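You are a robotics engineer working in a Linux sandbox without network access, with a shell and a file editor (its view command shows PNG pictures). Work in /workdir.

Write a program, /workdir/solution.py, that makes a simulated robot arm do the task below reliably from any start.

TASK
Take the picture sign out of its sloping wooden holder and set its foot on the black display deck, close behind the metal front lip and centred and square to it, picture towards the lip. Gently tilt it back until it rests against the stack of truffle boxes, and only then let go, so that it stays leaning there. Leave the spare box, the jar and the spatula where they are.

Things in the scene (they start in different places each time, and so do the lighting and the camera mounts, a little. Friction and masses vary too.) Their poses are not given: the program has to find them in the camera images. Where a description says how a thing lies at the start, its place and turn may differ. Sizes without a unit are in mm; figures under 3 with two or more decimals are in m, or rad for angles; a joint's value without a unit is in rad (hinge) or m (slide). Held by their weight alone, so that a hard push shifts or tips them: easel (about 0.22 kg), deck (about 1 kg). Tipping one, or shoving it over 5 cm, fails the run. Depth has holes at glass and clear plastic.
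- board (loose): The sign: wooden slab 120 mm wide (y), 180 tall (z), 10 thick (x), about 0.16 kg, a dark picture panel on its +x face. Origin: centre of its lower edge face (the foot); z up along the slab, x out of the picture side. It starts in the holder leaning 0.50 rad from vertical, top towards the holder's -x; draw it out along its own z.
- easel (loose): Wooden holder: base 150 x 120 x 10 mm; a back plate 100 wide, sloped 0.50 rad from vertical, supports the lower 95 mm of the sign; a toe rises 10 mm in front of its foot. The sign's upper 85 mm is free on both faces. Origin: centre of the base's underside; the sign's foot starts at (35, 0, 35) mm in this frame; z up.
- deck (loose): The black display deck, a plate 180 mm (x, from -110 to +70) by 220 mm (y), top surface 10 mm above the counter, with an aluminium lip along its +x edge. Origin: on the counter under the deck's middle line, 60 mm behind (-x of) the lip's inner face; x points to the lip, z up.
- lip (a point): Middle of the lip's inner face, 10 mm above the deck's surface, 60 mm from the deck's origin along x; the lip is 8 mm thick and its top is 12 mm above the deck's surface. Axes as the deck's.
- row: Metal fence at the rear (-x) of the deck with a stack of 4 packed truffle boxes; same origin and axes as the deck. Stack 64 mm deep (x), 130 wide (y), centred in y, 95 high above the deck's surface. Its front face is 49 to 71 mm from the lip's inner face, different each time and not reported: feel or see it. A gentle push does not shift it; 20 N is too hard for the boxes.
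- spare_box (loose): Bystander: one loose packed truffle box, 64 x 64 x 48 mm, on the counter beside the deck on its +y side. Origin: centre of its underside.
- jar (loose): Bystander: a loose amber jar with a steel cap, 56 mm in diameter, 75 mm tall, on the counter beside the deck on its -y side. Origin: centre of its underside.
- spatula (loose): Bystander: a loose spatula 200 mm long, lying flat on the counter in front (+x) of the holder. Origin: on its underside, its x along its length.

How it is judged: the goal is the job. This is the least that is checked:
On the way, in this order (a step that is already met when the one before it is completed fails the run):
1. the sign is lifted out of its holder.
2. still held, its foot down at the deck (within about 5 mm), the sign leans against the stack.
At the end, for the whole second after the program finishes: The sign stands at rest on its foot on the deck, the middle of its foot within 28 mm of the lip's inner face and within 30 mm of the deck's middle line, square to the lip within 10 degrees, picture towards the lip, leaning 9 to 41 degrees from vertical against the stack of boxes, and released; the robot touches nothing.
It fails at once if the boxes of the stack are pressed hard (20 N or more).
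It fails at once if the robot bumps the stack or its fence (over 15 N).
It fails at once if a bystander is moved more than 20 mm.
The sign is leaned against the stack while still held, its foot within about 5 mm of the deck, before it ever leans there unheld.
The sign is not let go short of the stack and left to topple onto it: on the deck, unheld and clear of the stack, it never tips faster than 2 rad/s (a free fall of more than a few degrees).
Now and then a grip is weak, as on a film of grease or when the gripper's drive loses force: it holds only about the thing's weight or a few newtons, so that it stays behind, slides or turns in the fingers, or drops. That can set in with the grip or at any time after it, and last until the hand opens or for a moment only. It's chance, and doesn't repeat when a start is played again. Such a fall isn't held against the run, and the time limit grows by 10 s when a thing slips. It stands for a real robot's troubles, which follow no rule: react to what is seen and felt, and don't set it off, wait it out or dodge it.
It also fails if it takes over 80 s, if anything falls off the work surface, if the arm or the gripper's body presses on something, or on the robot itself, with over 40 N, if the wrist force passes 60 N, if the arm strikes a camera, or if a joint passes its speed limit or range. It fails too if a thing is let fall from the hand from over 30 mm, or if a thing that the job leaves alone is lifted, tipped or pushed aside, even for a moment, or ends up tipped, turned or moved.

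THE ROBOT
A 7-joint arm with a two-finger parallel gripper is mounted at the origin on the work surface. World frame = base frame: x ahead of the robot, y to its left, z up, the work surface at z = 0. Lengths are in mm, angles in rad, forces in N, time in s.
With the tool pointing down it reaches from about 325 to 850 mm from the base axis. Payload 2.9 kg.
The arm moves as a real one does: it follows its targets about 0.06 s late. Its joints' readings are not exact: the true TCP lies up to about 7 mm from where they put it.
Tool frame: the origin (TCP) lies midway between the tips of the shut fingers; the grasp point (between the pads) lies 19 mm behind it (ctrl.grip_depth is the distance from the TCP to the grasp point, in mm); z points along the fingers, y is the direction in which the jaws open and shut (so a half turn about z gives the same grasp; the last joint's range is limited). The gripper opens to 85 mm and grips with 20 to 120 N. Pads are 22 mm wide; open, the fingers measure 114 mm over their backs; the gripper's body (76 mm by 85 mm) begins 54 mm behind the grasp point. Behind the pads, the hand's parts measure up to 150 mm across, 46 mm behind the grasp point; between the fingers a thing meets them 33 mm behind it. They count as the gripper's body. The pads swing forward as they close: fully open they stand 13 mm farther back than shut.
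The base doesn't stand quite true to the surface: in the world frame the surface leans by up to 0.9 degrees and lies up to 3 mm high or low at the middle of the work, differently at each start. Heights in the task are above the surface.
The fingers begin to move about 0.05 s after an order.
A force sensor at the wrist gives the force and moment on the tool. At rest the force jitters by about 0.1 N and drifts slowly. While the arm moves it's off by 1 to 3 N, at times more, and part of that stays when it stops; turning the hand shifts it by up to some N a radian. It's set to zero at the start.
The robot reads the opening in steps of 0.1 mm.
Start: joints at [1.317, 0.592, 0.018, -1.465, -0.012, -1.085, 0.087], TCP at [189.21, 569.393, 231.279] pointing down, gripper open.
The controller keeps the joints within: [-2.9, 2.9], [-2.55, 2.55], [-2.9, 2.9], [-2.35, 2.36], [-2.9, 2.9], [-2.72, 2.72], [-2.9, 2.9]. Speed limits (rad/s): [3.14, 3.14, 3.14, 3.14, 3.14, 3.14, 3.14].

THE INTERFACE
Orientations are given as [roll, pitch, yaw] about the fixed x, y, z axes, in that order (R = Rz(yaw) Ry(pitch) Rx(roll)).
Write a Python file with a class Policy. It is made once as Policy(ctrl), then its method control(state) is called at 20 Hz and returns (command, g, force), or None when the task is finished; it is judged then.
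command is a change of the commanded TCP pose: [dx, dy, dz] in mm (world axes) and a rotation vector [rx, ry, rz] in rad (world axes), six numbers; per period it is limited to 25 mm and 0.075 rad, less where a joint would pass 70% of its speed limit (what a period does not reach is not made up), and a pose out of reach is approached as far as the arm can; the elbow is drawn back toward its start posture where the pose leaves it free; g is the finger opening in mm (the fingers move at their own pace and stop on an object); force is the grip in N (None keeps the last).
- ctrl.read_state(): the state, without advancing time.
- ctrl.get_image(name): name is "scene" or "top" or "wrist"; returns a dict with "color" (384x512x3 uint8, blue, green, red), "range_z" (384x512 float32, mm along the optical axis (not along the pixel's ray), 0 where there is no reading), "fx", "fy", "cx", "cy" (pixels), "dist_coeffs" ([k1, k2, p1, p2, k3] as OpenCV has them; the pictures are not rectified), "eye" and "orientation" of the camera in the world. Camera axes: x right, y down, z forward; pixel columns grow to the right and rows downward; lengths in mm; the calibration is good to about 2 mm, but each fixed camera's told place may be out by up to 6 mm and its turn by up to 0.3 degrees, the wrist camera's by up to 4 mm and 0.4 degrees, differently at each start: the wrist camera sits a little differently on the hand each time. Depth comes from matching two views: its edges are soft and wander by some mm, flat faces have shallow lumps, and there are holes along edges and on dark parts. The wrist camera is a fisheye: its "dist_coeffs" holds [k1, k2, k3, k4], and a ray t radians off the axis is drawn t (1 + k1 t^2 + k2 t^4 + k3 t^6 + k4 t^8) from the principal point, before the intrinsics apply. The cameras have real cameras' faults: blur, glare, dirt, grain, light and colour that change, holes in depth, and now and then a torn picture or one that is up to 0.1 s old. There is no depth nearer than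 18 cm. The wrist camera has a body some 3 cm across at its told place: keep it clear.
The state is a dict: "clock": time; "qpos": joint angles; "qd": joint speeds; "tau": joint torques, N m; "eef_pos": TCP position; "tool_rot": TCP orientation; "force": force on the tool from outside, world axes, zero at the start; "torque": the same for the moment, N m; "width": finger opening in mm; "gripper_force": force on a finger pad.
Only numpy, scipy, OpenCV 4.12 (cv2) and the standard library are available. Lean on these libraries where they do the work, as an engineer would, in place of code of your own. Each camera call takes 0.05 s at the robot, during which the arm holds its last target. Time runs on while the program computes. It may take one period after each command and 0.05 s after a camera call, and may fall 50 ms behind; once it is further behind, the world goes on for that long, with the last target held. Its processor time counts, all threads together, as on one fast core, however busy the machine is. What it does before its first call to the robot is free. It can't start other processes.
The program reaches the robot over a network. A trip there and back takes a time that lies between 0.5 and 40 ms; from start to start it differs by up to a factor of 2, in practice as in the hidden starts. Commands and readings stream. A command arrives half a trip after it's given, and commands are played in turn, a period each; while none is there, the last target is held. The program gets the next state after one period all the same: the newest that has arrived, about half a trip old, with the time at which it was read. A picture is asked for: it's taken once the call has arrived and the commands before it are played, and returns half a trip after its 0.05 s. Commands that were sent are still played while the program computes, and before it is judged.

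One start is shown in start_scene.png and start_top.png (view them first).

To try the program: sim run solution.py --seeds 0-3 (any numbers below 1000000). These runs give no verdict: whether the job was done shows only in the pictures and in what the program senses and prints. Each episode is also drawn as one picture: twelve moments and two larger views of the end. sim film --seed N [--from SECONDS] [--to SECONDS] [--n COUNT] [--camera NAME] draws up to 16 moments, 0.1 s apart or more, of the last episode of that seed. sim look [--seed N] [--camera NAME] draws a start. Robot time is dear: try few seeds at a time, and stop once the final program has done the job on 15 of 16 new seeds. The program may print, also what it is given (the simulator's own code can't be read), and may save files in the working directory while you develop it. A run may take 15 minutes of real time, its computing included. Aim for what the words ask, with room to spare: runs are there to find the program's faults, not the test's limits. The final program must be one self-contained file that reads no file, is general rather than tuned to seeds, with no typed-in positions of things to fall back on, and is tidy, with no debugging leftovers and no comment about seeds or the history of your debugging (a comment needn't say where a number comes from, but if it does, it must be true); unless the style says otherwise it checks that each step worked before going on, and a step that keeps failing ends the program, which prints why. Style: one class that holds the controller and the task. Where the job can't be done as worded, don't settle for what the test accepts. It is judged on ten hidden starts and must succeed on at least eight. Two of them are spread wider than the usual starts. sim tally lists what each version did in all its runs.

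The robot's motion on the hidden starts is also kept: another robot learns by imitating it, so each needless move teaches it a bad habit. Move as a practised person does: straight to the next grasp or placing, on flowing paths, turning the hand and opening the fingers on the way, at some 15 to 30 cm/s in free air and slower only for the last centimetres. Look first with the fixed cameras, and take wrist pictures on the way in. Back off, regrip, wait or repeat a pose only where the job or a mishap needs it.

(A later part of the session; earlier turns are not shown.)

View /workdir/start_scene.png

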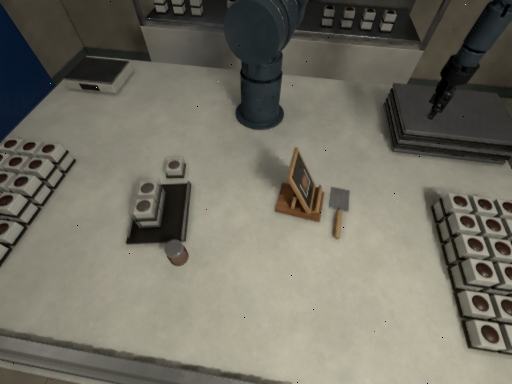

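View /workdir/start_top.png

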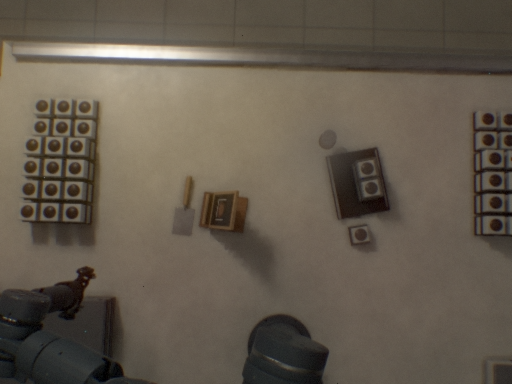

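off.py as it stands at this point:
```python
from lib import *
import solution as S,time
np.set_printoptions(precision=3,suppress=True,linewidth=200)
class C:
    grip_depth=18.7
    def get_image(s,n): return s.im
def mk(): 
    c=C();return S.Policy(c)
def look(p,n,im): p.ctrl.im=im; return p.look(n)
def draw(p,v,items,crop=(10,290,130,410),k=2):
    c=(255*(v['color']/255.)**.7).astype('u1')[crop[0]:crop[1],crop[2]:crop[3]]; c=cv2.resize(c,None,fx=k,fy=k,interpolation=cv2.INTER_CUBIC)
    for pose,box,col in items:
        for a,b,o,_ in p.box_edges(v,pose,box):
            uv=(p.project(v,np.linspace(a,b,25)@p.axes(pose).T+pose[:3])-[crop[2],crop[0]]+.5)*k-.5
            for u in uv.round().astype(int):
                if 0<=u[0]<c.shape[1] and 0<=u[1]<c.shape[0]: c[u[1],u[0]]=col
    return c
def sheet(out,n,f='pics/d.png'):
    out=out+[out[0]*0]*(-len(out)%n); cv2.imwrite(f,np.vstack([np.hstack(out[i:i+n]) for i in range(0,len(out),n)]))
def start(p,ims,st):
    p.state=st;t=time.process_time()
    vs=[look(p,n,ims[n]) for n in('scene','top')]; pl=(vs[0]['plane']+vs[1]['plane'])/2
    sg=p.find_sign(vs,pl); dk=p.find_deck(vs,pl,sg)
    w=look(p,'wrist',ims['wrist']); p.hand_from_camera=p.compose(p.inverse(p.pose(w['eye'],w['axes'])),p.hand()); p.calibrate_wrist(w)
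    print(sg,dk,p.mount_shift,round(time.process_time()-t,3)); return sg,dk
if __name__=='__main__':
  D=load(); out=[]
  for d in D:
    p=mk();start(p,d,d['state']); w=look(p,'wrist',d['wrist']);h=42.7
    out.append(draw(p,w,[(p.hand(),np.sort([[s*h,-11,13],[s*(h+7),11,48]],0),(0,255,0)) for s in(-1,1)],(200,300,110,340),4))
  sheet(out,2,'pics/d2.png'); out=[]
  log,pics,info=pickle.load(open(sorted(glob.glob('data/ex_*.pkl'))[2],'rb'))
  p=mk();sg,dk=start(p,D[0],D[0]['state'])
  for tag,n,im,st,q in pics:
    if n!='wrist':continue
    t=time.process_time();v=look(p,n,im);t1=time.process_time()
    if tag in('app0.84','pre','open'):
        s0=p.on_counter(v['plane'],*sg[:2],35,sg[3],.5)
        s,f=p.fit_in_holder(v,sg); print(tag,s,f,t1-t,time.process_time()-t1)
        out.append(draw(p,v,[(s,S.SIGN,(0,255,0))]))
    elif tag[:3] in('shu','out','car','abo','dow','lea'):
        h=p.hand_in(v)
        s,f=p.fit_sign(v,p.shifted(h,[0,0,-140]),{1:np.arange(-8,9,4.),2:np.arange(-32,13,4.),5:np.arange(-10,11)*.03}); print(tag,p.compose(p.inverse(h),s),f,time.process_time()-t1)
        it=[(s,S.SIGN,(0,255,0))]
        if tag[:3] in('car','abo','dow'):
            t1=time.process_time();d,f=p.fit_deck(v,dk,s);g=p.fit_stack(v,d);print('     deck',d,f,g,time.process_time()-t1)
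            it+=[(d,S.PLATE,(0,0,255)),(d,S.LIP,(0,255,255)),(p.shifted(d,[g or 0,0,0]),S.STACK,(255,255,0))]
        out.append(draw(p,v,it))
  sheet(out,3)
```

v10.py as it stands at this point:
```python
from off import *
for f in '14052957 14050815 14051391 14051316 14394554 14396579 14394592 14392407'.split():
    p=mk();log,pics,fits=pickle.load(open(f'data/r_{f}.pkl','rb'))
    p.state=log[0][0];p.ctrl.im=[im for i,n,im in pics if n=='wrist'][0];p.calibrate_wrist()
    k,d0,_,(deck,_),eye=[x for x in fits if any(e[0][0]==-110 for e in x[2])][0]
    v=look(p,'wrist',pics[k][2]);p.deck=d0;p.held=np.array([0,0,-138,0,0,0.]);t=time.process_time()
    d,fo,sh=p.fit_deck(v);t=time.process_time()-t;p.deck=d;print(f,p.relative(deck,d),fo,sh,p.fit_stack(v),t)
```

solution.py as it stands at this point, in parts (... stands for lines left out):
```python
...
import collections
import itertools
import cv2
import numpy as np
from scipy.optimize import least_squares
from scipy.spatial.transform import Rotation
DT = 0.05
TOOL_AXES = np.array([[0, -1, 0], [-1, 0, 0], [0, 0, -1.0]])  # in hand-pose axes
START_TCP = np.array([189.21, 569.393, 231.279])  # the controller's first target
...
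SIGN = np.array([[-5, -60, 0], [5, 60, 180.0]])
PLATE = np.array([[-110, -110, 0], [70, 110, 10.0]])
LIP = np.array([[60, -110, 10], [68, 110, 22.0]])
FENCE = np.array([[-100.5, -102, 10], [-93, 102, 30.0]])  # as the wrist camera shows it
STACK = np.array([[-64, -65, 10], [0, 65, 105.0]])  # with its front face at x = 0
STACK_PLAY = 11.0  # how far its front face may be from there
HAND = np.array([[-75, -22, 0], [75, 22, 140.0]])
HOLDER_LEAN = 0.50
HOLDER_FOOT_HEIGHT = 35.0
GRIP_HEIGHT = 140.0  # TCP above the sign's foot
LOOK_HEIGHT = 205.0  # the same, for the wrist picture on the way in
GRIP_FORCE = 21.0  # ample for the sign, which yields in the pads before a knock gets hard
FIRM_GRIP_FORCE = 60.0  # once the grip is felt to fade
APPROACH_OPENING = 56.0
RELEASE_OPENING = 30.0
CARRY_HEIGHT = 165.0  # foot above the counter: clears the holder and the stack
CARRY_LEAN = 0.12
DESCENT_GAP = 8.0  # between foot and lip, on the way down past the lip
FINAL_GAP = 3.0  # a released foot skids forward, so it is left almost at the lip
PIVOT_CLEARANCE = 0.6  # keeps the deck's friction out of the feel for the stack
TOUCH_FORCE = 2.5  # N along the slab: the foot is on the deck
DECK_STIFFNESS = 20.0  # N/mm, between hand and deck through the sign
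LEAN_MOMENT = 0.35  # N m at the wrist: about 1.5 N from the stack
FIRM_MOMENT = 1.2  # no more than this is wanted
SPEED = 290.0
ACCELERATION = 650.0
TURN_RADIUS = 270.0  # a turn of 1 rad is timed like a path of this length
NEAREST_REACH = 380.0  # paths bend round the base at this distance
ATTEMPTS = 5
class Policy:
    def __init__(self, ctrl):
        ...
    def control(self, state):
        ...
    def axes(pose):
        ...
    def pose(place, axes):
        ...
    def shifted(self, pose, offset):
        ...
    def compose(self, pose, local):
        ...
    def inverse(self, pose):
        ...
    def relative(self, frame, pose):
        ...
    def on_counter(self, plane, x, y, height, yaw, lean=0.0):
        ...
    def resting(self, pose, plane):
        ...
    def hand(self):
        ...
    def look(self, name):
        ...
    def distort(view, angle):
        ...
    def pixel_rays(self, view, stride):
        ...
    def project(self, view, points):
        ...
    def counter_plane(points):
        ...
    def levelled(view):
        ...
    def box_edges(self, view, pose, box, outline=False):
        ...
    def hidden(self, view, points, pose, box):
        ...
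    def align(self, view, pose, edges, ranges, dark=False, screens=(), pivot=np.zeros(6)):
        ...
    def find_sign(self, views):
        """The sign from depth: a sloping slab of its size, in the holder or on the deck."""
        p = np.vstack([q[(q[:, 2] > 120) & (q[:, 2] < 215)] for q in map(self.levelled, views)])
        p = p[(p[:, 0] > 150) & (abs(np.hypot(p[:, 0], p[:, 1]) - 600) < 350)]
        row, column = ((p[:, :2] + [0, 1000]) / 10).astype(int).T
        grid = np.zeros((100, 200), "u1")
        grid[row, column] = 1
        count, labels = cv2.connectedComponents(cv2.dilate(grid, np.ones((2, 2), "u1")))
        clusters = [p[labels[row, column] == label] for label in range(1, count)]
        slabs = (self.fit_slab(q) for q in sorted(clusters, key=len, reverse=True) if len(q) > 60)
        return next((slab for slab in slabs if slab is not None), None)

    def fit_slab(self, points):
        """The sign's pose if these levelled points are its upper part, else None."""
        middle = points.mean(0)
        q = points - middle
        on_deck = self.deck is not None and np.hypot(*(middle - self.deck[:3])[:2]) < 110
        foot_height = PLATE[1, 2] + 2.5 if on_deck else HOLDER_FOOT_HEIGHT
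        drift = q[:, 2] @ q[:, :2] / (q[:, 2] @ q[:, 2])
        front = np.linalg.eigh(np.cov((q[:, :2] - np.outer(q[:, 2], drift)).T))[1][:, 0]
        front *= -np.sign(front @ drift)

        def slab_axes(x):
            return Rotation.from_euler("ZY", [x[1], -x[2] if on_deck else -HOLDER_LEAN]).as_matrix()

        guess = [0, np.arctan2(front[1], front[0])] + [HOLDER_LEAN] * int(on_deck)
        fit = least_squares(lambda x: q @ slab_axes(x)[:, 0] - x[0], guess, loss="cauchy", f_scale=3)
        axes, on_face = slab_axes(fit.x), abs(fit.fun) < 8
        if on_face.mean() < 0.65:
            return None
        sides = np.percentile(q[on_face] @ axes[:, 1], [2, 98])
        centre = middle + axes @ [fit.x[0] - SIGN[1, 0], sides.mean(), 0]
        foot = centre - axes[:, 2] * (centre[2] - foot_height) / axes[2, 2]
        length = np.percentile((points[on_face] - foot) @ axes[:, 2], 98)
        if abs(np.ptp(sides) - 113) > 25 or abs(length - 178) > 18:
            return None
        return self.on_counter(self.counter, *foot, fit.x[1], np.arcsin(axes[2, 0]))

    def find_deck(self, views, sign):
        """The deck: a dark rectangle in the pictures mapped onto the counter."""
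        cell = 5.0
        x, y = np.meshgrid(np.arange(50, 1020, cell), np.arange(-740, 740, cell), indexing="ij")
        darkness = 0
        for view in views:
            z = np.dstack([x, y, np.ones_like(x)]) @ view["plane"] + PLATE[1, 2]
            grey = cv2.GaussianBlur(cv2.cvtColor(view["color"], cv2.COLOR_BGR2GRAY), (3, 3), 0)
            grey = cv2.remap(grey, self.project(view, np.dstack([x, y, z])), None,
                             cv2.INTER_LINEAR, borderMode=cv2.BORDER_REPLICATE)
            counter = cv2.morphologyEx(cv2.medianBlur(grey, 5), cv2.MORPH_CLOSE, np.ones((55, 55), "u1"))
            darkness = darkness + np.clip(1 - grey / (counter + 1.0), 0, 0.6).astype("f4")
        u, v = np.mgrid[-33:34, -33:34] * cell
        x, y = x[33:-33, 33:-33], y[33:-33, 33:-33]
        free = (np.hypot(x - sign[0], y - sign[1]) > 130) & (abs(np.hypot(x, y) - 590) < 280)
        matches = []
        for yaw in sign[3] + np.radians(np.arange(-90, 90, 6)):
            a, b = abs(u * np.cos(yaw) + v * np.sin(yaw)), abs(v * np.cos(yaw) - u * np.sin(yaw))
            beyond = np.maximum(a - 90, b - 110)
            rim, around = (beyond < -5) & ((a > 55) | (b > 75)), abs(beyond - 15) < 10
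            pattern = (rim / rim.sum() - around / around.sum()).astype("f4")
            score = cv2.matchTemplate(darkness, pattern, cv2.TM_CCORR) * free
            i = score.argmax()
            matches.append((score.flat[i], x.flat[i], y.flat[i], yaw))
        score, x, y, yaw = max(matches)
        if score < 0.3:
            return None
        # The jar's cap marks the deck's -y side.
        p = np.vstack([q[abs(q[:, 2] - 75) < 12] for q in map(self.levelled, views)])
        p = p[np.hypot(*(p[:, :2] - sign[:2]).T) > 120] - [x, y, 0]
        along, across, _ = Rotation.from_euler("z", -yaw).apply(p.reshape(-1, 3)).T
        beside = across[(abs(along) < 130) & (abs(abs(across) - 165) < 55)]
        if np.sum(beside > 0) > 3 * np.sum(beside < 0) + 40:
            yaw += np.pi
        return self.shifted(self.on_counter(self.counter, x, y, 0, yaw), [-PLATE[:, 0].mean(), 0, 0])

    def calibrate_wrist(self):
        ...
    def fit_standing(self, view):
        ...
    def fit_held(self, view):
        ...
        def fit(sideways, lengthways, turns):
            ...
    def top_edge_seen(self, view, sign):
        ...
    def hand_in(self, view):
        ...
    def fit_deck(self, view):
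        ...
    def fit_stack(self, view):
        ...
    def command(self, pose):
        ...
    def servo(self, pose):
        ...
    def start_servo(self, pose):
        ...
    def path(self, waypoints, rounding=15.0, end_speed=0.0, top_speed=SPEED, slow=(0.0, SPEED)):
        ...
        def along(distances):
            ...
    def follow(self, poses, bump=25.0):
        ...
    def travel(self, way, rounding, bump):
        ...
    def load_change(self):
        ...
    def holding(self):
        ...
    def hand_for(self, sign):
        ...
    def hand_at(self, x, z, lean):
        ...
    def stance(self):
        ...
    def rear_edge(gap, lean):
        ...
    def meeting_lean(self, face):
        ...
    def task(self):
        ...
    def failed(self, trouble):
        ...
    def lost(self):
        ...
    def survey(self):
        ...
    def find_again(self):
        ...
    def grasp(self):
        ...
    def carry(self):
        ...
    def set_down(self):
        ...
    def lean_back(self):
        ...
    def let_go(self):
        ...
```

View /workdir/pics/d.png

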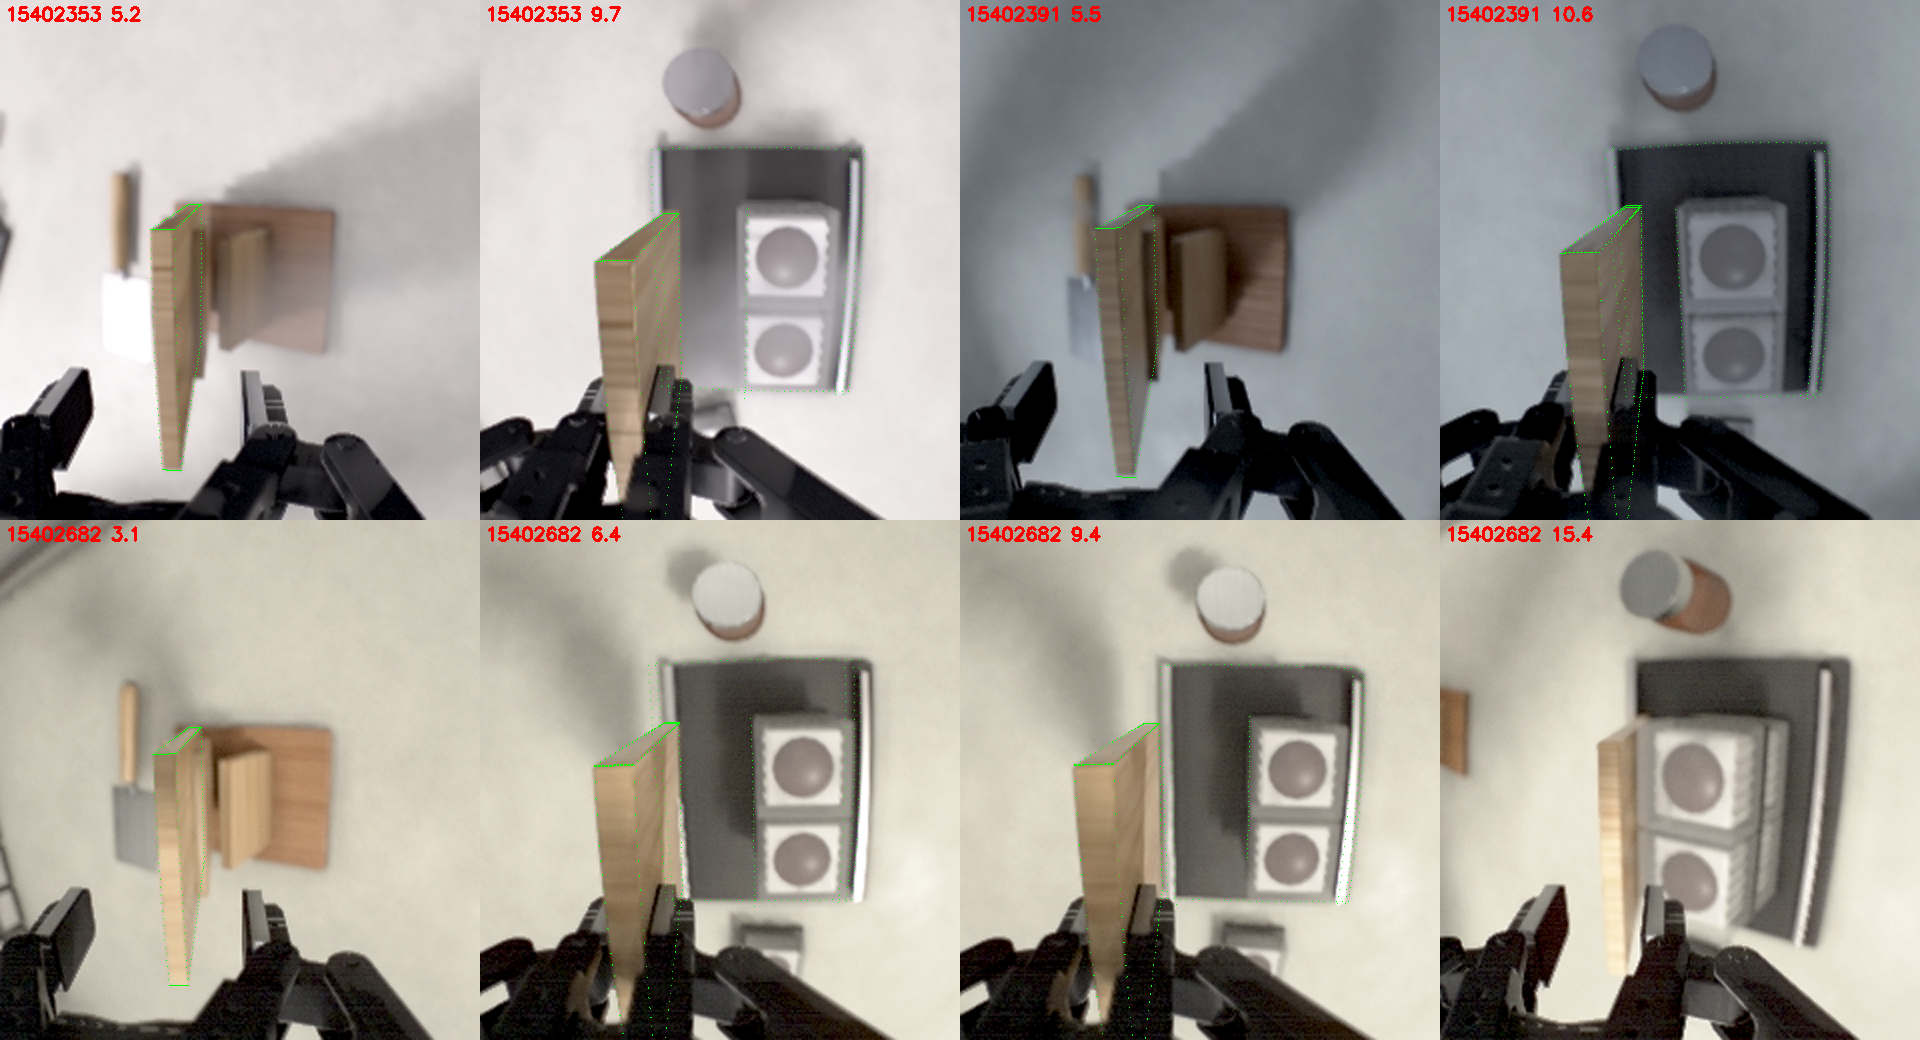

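```bash
cd /workdir && cat cap.py lib.py; cat > s1.py <<'E'
from off import *
log,pics,fits=pickle.load(open('data/r_15402358.pkl','rb'))
p=mk();p.state=log[0][0]
ims=[(n,im) for _,n,im in pics if n!='wrist']
orig=p.fit_slab
for k in range(0,len(ims),2):
    vs=[look(p,n,im) for n,im in ims[k:k+2]]; p.counter=np.mean([v['plane'] for v in vs],0)
    def fs(q):
        r=orig(q); print('  cl',len(q),q.mean(0),q.std(0),r); 
        if abs(q[:,1].mean())<150: np.save('data/cl.npy',q)
        return r
    p.fit_slab=fs
    s=p.find_sign(vs); print(s, p.find_deck(vs,s) if s is not None else None)
E
python3 s1.py; ls data
```

```text
import numpy as np, pickle, os, time
class Policy:
    def __init__(s,ctrl):
        s.c=ctrl
        d={n:ctrl.get_image(n) for n in ("scene","top","wrist")}
        d['state']=ctrl.read_state()
        print(d['state'], ctrl.grip_depth, [a for a in dir(ctrl) if a[0]!='_'])
        for n in ("scene","top","wrist"):
            print(n,{k:v for k,v in d[n].items() if k not in('color','range_z')})
        pickle.dump(d,open('data/cap_%d.pkl'%(time.time()*1000),'wb'))
    def control(s,st): return None
import pickle,glob,cv2,numpy as np
from scipy.spatial.transform import Rotation as Rot
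def load(): return [pickle.load(open(f,'rb')) for f in sorted(glob.glob('data/cap_*.pkl'))]
def K(im): return np.array([[im['fx'],0,im['cx']],[0,im['fy'],im['cy']],[0,0,1]])
def cloud(im):
    u,v=np.meshgrid(np.arange(512.),np.arange(384.))
    p=np.stack([u,v],-1).reshape(-1,1,2)
    d=np.asarray(im['dist_coeffs'],float)
    n=(cv2.fisheye.undistortPoints(p,K(im),d) if len(d)==4 else cv2.undistortPoints(p,K(im),d)).reshape(384,512,2)
    r=np.dstack([n,np.ones((384,512))])*im['range_z'][...,None]
    return r@Rot.from_euler('xyz',im['orientation']).as_matrix().T+im['eye']
  cl 1204 [436.542  63.219 160.886] [34.246 16.771 21.967] None
None None
  cl 1153 [437.622  62.572 161.121] [34.421 16.156 21.488] None
None None
  cl 1182 [436.345  62.671 161.116] [34.54  16.362 21.943] None
None None
cap_1799213366506.pkl
cap_1799213366537.pkl
cap_1799213366592.pkl
cap_1799213366853.pkl
cap_1799213370883.pkl
cap_1799213370929.pkl
cap_1799213370975.pkl
cap_1799213371396.pkl
cl.npy
ex_1799213566322.pkl
ex_1799213566395.pkl
ex_1799213566646.pkl
r_14050815.pkl
r_14051316.pkl
r_14051391.pkl
r_14052957.pkl
r_14392407.pkl
r_14394554.pkl
r_14394592.pkl
r_14396579.pkl
r_14629573.pkl
r_14630228.pkl
r_14631923.pkl
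r_14632351.pkl
r_14740954.pkl
r_14741436.pkl
r_14743460.pkl
r_14743769.pkl
r_14758030.pkl
r_14762567.pkl
r_14908282.pkl
r_14933251.pkl
r_14949133.pkl
r_14973307.pkl
r_15062620.pkl
r_15082387.pkl
r_15106343.pkl
r_15236778.pkl
r_15255741.pkl
r_15256325.pkl
r_15257800.pkl
r_15257919.pkl
r_15271414.pkl
r_15274079.pkl
r_15274963.pkl
r_15276715.pkl
r_15402353.pkl
r_15402358.pkl
r_15402391.pkl
r_15402682.pkl
```

```bash
cd /workdir && mkdir -p sv && cat > cap2.py <<'E'
import pickle,time,os
class Policy:
    def __init__(s,ctrl):
        d={n:ctrl.get_image(n) for n in ("scene","top")}
        pickle.dump(d,open('sv/%d_%d.pkl'%(time.time()*1000%1e8,os.getpid()),'wb'))
    def control(s,st): return None
E
sim run cap2.py --seeds 200-239 | tail -4; ls sv | wc -l
cat > s2.py <<'E'
from off import *
import matplotlib
E
python3 s2.py; python3 - <<'E'
import numpy as np,cv2
q=np.load('/workdir/data/cl.npy');m=q.mean(0);im=np.full((500,1500,3),255,'u1')
for k,(a,b) in enumerate([(0,1),(1,2),(0,2)]):
    for r in q-m: cv2.circle(im,(int(250+500*k+3*r[a]),int(250-3*r[b])),1,(0,0,0),-1)
cv2.imwrite('/workdir/pics/d.png',im)
E
```

View /workdir/pics/d.png

```text
  peaks (forces smoothed over 0.04 s; joint_speed as a share of its limit): {'wrist_N': 0.14, 'joint_speed': 0.0}
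seed 239: ran (1.4 s)
  peaks (forces smoothed over 0.04 s; joint_speed as a share of its limit): {'wrist_N': 0.13, 'joint_speed': 0.0}
40 run
40
Traceback (most recent call last):
  File "/workdir/s2.py", line 2, in <module>
    import matplotlib
ModuleNotFoundError: No module named 'matplotlib'
```

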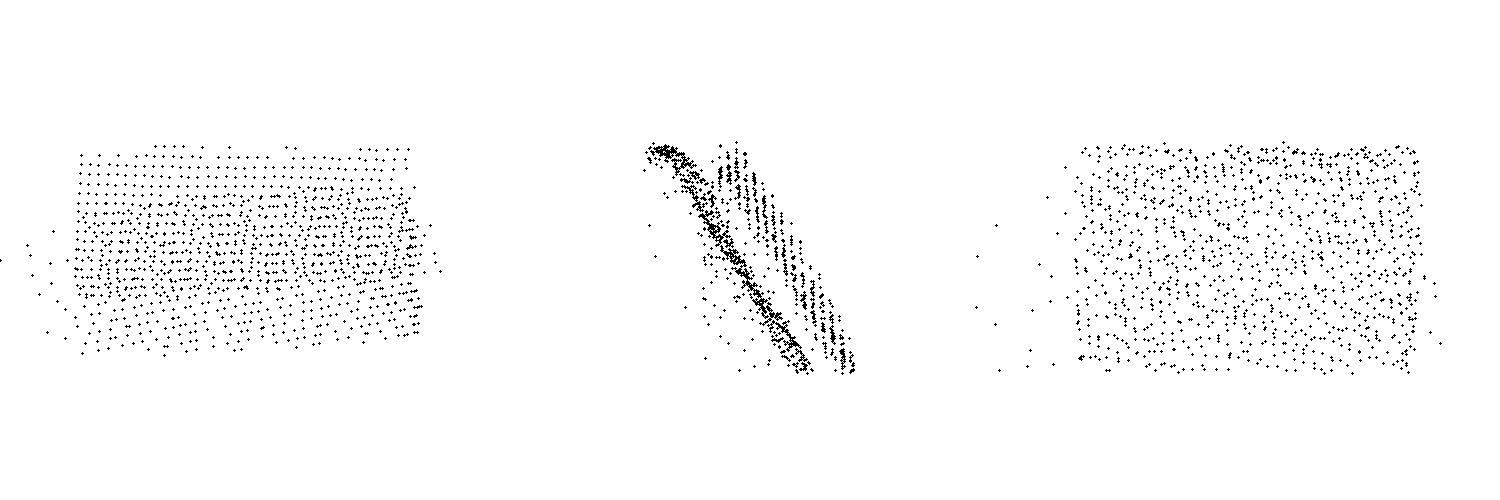

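```bash
cd /workdir && cp work.py work_v1.py && python3 - <<'E'
s=open('work.py').read()
def rep(a,b):
    global s
    assert s.count(a)==1,a
    s=s.replace(a,b)
rep('''        p = np.vstack([q[(q[:, 2] > 120) & (q[:, 2] < 215)] for q in map(self.levelled, views)])
        p = p[(p[:, 0] > 150) & (abs(np.hypot(p[:, 0], p[:, 1]) - 600) < 350)]
''','''        clouds = [q[(q[:, 2] > 120) & (q[:, 2] < 215)] for q in map(self.levelled, views)]
        p = np.vstack([np.insert(q, 3, camera, axis=1) for camera, q in enumerate(clouds)])
        p = p[(p[:, 0] > 150) & (abs(np.hypot(p[:, 0], p[:, 1]) - 600) < 350)]
''')
rep('''        slabs = (self.fit_slab(q) for q in sorted(clusters, key=len, reverse=True) if len(q) > 60)
''','''        slabs = (self.fit_slab(q[:, :3], q[:, 3].astype(int))
                 for q in sorted(clusters, key=len, reverse=True) if len(q) > 60)
''')
rep('''    def fit_slab(self, points):
        """The sign's pose if these levelled points are its upper part, else None."""
''','''    def fit_slab(self, points, camera):
        """The sign's pose if these levelled points are its upper part, else None.

        The two cameras disagree about where things are, so each gets a face of its own.
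        """
''')
rep('''[x[1], -x[2] if on_deck else -HOLDER_LEAN]''','''[x[2], -x[3] if on_deck else -HOLDER_LEAN]''')
rep('''        guess = [0, np.arctan2(front[1], front[0])] + [HOLDER_LEAN] * int(on_deck)
        fit = least_squares(lambda x: q @ slab_axes(x)[:, 0] - x[0], guess, loss="cauchy", f_scale=3)
        axes, on_face = slab_axes(fit.x), abs(fit.fun) < 8
        if on_face.mean() < 0.65:
            return None
''','''        def errors(x):
            return np.r_[q @ slab_axes(x)[:, 0] - x[camera], 0.2 * (x[0] - x[1])]

        guess = [0, 0, np.arctan2(front[1], front[0])] + [HOLDER_LEAN] * int(on_deck)
        fit = least_squares(errors, guess, loss="cauchy", f_scale=3)
        axes, on_face = slab_axes(fit.x), abs(fit.fun[:-1]) < 8
        print('   slab', len(q), np.bincount(camera), fit.x.round(2), on_face.mean().round(2))#D
        if on_face.mean() < 0.55:
            return None
        face = np.average(fit.x[:2], weights=np.minimum(np.bincount(camera[on_face], minlength=2), 150))
''')
rep("[fit.x[0] - SIGN[1, 0], sides.mean(), 0]","[face - SIGN[1, 0], sides.mean(), 0]")
rep("        if abs(np.ptp(sides) - 113) > 25 or abs(length - 178) > 18:","        print('   size', np.ptp(sides).round(), length.round())#D\n        if abs(np.ptp(sides) - 113) > 30 or abs(length - 178) > 25:")
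rep("*foot, fit.x[1], np.arcsin","*foot, fit.x[2], np.arcsin")
rep("        if score < 0.3:","        print('   score', round(score, 2))#D\n        if score < 0.3:")
open('work.py','w').write(s)
s=open('off.py').read().replace("import solution as S","import work as S"); open('off.py','w').write(s)
E
cat > s2.py <<'E'
from off import *
import io,contextlib
sets=[(f,pickle.load(open(f,'rb'))) for f in sorted(glob.glob('sv/*.pkl'))]
for f in ['15402358','15402353','15402391','15402682']:
    log,pics,fits=pickle.load(open(f'data/r_{f}.pkl','rb')); sets.append((f,{n:im for _,n,im in pics[1:3]}))
out=[];R=[]
for f,d in sets:
    p=mk(); b=io.StringIO()
    with contextlib.redirect_stdout(b):
        vs=[look(p,n,d[n]) for n in('scene','top')]; p.counter=np.mean([v['plane'] for v in vs],0)
        s=p.find_sign(vs); k=p.find_deck(vs,s) if s is not None else None
    print(len(out),' '.join(b.getvalue().split()), None if s is None else s[[0,1,3]].round(2), None if k is None else k[[0,1,3]].round(2))
    R.append((s,k))
    it=[(s,S.SIGN,(0,255,0))]*(s is not None)+[(k,S.PLATE,(0,0,255)),(k,S.LIP,(0,255,255))]*(k is not None)
    out.append(draw(p,vs[1],it,(90,290,90,420),1))
sheet(out,6); pickle.dump(R,open('data/layouts.pk','wb'))
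E
python3 s2.py
```

View /workdir/pics/d.png

```text
0 slab 1886 [1209 677] [ 1.91 -0.73 1.41] 0.94 size 110.0 179.0 score 0.82 [ 611.54 -296.44    1.42] [615.1  214.34   1.31]
1 slab 1401 [838 563] [-1.44 4.87 1.44] 0.94 size 118.0 181.0 score 0.68 [462.02 -31.04   1.44] [529.63 319.46   1.34]
2 slab 1670 [1045 625] [1.19 1.43 1.51] 0.93 size 113.0 181.0 score 0.84 [ 671.98 -115.54    1.51] [579.07 284.98   1.62]
3 slab 1610 [866 744] [1.2 1.71 1.75] 0.91 size 110.0 180.0 score 0.92 [ 459.03 -180.83    1.75] [498.54 309.95   1.64]
4 slab 1577 [931 646] [0.15 3.44 1.75] 0.92 size 109.0 180.0 score 0.76 [ 586.04 -177.18    1.76] [552.55 109.84   1.44]
5 slab 1637 [988 649] [-0.04 2.98 1.36] 0.93 size 111.0 180.0 score 0.84 [ 483.32 -158.89    1.35] [395.17 170.     1.56]
6 slab 1482 [861 621] [1.11 0.95 1.36] 0.94 size 109.0 179.0 score 0.79 [ 464.44 -175.72    1.36] [551.24 224.     1.25]
7 slab 1751 [1137 614] [-0.31 3.56 1.2 ] 0.94 size 112.0 180.0 score 0.9 [ 535.62 -117.26    1.2 ] [640.27 179.29   1.3 ]
8 slab 1149 [689 460] [ 4.77 -4.31 1.63] 0.94 size 114.0 178.0 score 0.81 [616.21 286.27   1.62] [542.14 -91.32   1.21]
9 slab 1655 [986 669] [2.14 0.24 1.79] 0.93 size 115.0 180.0 score 0.82 [631.03 -44.23   1.79] [556.93 269.91   1.47]
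10 slab 1074 [614 460] [ 5.98 -5.8 1.46] 0.95 size 112.0 180.0 score 0.7 [472.23 184.55   1.46] [ 405.06 -275.      1.57]
11 slab 1859 [1126 733] [1.69 0.04 1.54] 0.94 size 112.0 179.0 score 0.75 [ 583.31 -226.9     1.53] [638.63 114.95   1.64]
12 slab 1274 [896 378] [-0.09 3.12 1.19] 0.95 size 116.0 182.0 score 0.72 [640.49 303.32   1.19] [ 588.32 -225.28    1.4 ]
13 slab 1509 [881 628] [1.29 0.38 1.15] 0.95 size 116.0 180.0 score 0.72 [441.12 -68.     1.16] [390.76 319.55   1.78]
14 slab 1298 [748 550] [ 3.52 -2. 1.57] 0.93 size 111.0 178.0 score 0.7 [604.98 146.77   1.58] [ 552.73 -320.13    1.68]
15 slab 1701 [1042 659] [ 3.74 -4.27 1.55] 0.96 size 113.0 177.0 score 0.88 [ 557.2  -254.09    1.55] [671.31 109.66   1.76]
16 slab 1654 [993 661] [0.9 1.72 1.65] 0.93 size 109.0 180.0 score 0.8 [ 558.04 -178.97    1.65] [593.44 274.94   1.65]
17 slab 1587 [927 660] [-1.46 5.22 1.46] 0.92 size 112.0 182.0 score 0.87 [ 493.01 -255.74    1.46] [500.13 285.     1.56]
18 slab 1718 [963 755] [ 5.86 -4.74 1.24] 0.92 size 108.0 179.0 score 0.84 [ 462.09 -214.88    1.23] [560.45 269.99   1.55]
19 slab 1097 [673 424] [0.86 1.33 1.25] 0.94 size 116.0 181.0 score 0.64 [482.93 298.23   1.25] [ 416.05 -275.39    1.77]
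20 slab 1121 [611 510] [-0.2 3.97 1.84] 0.91 size 117.0 181.0 score 0.76 [558.02 201.93   1.84] [ 496.63 -295.29    1.74]
21 slab 1595 [961 634] [-0.07 1.9 1.29] 0.95 size 118.0 180.0 score 0.92 [ 492.82 -196.52    1.29] [574.4  269.99   1.6 ]
22 slab 1235 [785 450] [ 3.38 -4.66 1.52] 0.92 size 119.0 179.0 score 0.76 [641.1  207.     1.52] [ 676.86 -180.25    1.73]
23 slab 927 [516 411] [-1.23 4.85 1.56] 0.91 size 114.0 182.0 score 0.72 [584.82 336.84   1.56] [ 569.31 -340.47    1.35]
24 slab 943 [441 502] [0.02 2.78 1.77] 0.91 size 110.0 182.0 score 0.78 [442.37 185.81   1.76] [ 456.51 -141.09    1.24]
25 slab 1609 [989 620] [ 2.66 -1.5 1.66] 0.94 size 111.0 180.0 score 0.89 [ 573.52 -109.39    1.66] [529.49 269.49   1.34]
26 slab 1698 [1127 571] [ 2.48 -0.85 1.18] 0.93 size 112.0 178.0 score 0.71 [ 617.04 -223.12    1.18] [547.45 219.84   1.7 ]
27 slab 1053 [603 450] [0.86 2.62 1.82] 0.92 size 113.0 181.0 score 0.69 [601.38 198.98   1.82] [ 693.37 -160.29    1.4 ]
28 slab 1626 [874 752] [0.86 1.32 1.83] 0.94 size 117.0 181.0 score 0.78 [ 539.87 -139.07    1.83] [458.22 194.74   1.41]
29 slab 1523 [869 654] [-0.41 3.28 1.37] 0.94 size 119.0 180.0 score 0.73 [ 460.2  -195.72    1.37] [503.98 144.6    1.37]
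30 slab 1232 [827 405] [1.11 0.95 1.23] 0.95 size 110.0 180.0 score 0.77 [562.76 269.85   1.24] [ 612.5  -150.16    1.45]
31 slab 610 [215 395] [-2.66 3.64 1.79] 0.91 size 110.0 180.0 score 0.81 [408.3  369.48   1.79] [ 475.56 -280.5     1.79]
32 slab 983 [548 435] [ 2.17 -0.44 1.39] 0.93 size 116.0 179.0 score 0.7 [478.6  278.64   1.39] [ 440.67 -290.82    1.28]
33 slab 1172 [735 437] [0.14 2.51 1.41] 0.94 size 116.0 182.0 score 0.76 [541.13 221.57   1.42] [521.   -85.03   1.52]
34 slab 2002 [1319 683] [ 3.96 -5.46 1.3 ] 0.95 size 110.0 177.0 score 0.7 [ 629.53 -277.82    1.3 ] [568.35 129.72   1.4 ]
35 slab 1210 [742 468] [-1.26 4.97 1.42] 0.94 size 113.0 182.0 score 0.77 [544.21 147.16   1.41] [ 612.22 -221.35    1.2 ]
36 slab 1047 [593 454] [ 3.63 -2.44 1.53] 0.95 size 115.0 180.0 score 0.77 [501.94 206.78   1.54] [ 453.54 -200.05    1.64]
37 slab 1963 [1349 614] [-0.84 3.72 1.31] 0.97 size 115.0 181.0 score 0.82 [ 605.13 -159.24    1.31] [541.87 194.75   1.73]
38 slab 1737 [1138 599] [ 2.58 -2.19 1.4 ] 0.94 size 122.0 178.0 score 0.79 [ 628.55 -191.65    1.4 ] [526.28 134.96   1.51]
39 slab 1704 [1099 605] [ 3.36 -4.02 1.19] 0.95 size 112.0 177.0 score 0.71 [ 591.71 -102.      1.2 ] [358.23 289.74   1.41]
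40 slab 1204 [612 592] [-6.3 9.29 1.6 ] 0.92 size 109.0 185.0 score 0.65 [433.3  127.93   1.61] [ 472.2  -230.2     1.71]
41 slab 1792 [1164 628] [ 3.98 -3.55 1.79] 0.93 size 115.0 179.0 score 0.65 [ 648.62 -200.37    1.79] [532.97 253.34   1.16]
42 slab 1671 [1036 635] [ 3.12 -1.55 1.81] 0.93 size 110.0 179.0 score 0.77 [ 556.58 -322.02    1.81] [587.28 329.81   1.71]
43 slab 1273 [833 440] [ 2.59 -2.34 1.4 ] 0.95 size 113.0 180.0 score 0.65 [650.64 234.27   1.41] [ 593.97 -235.03    1.62]
```

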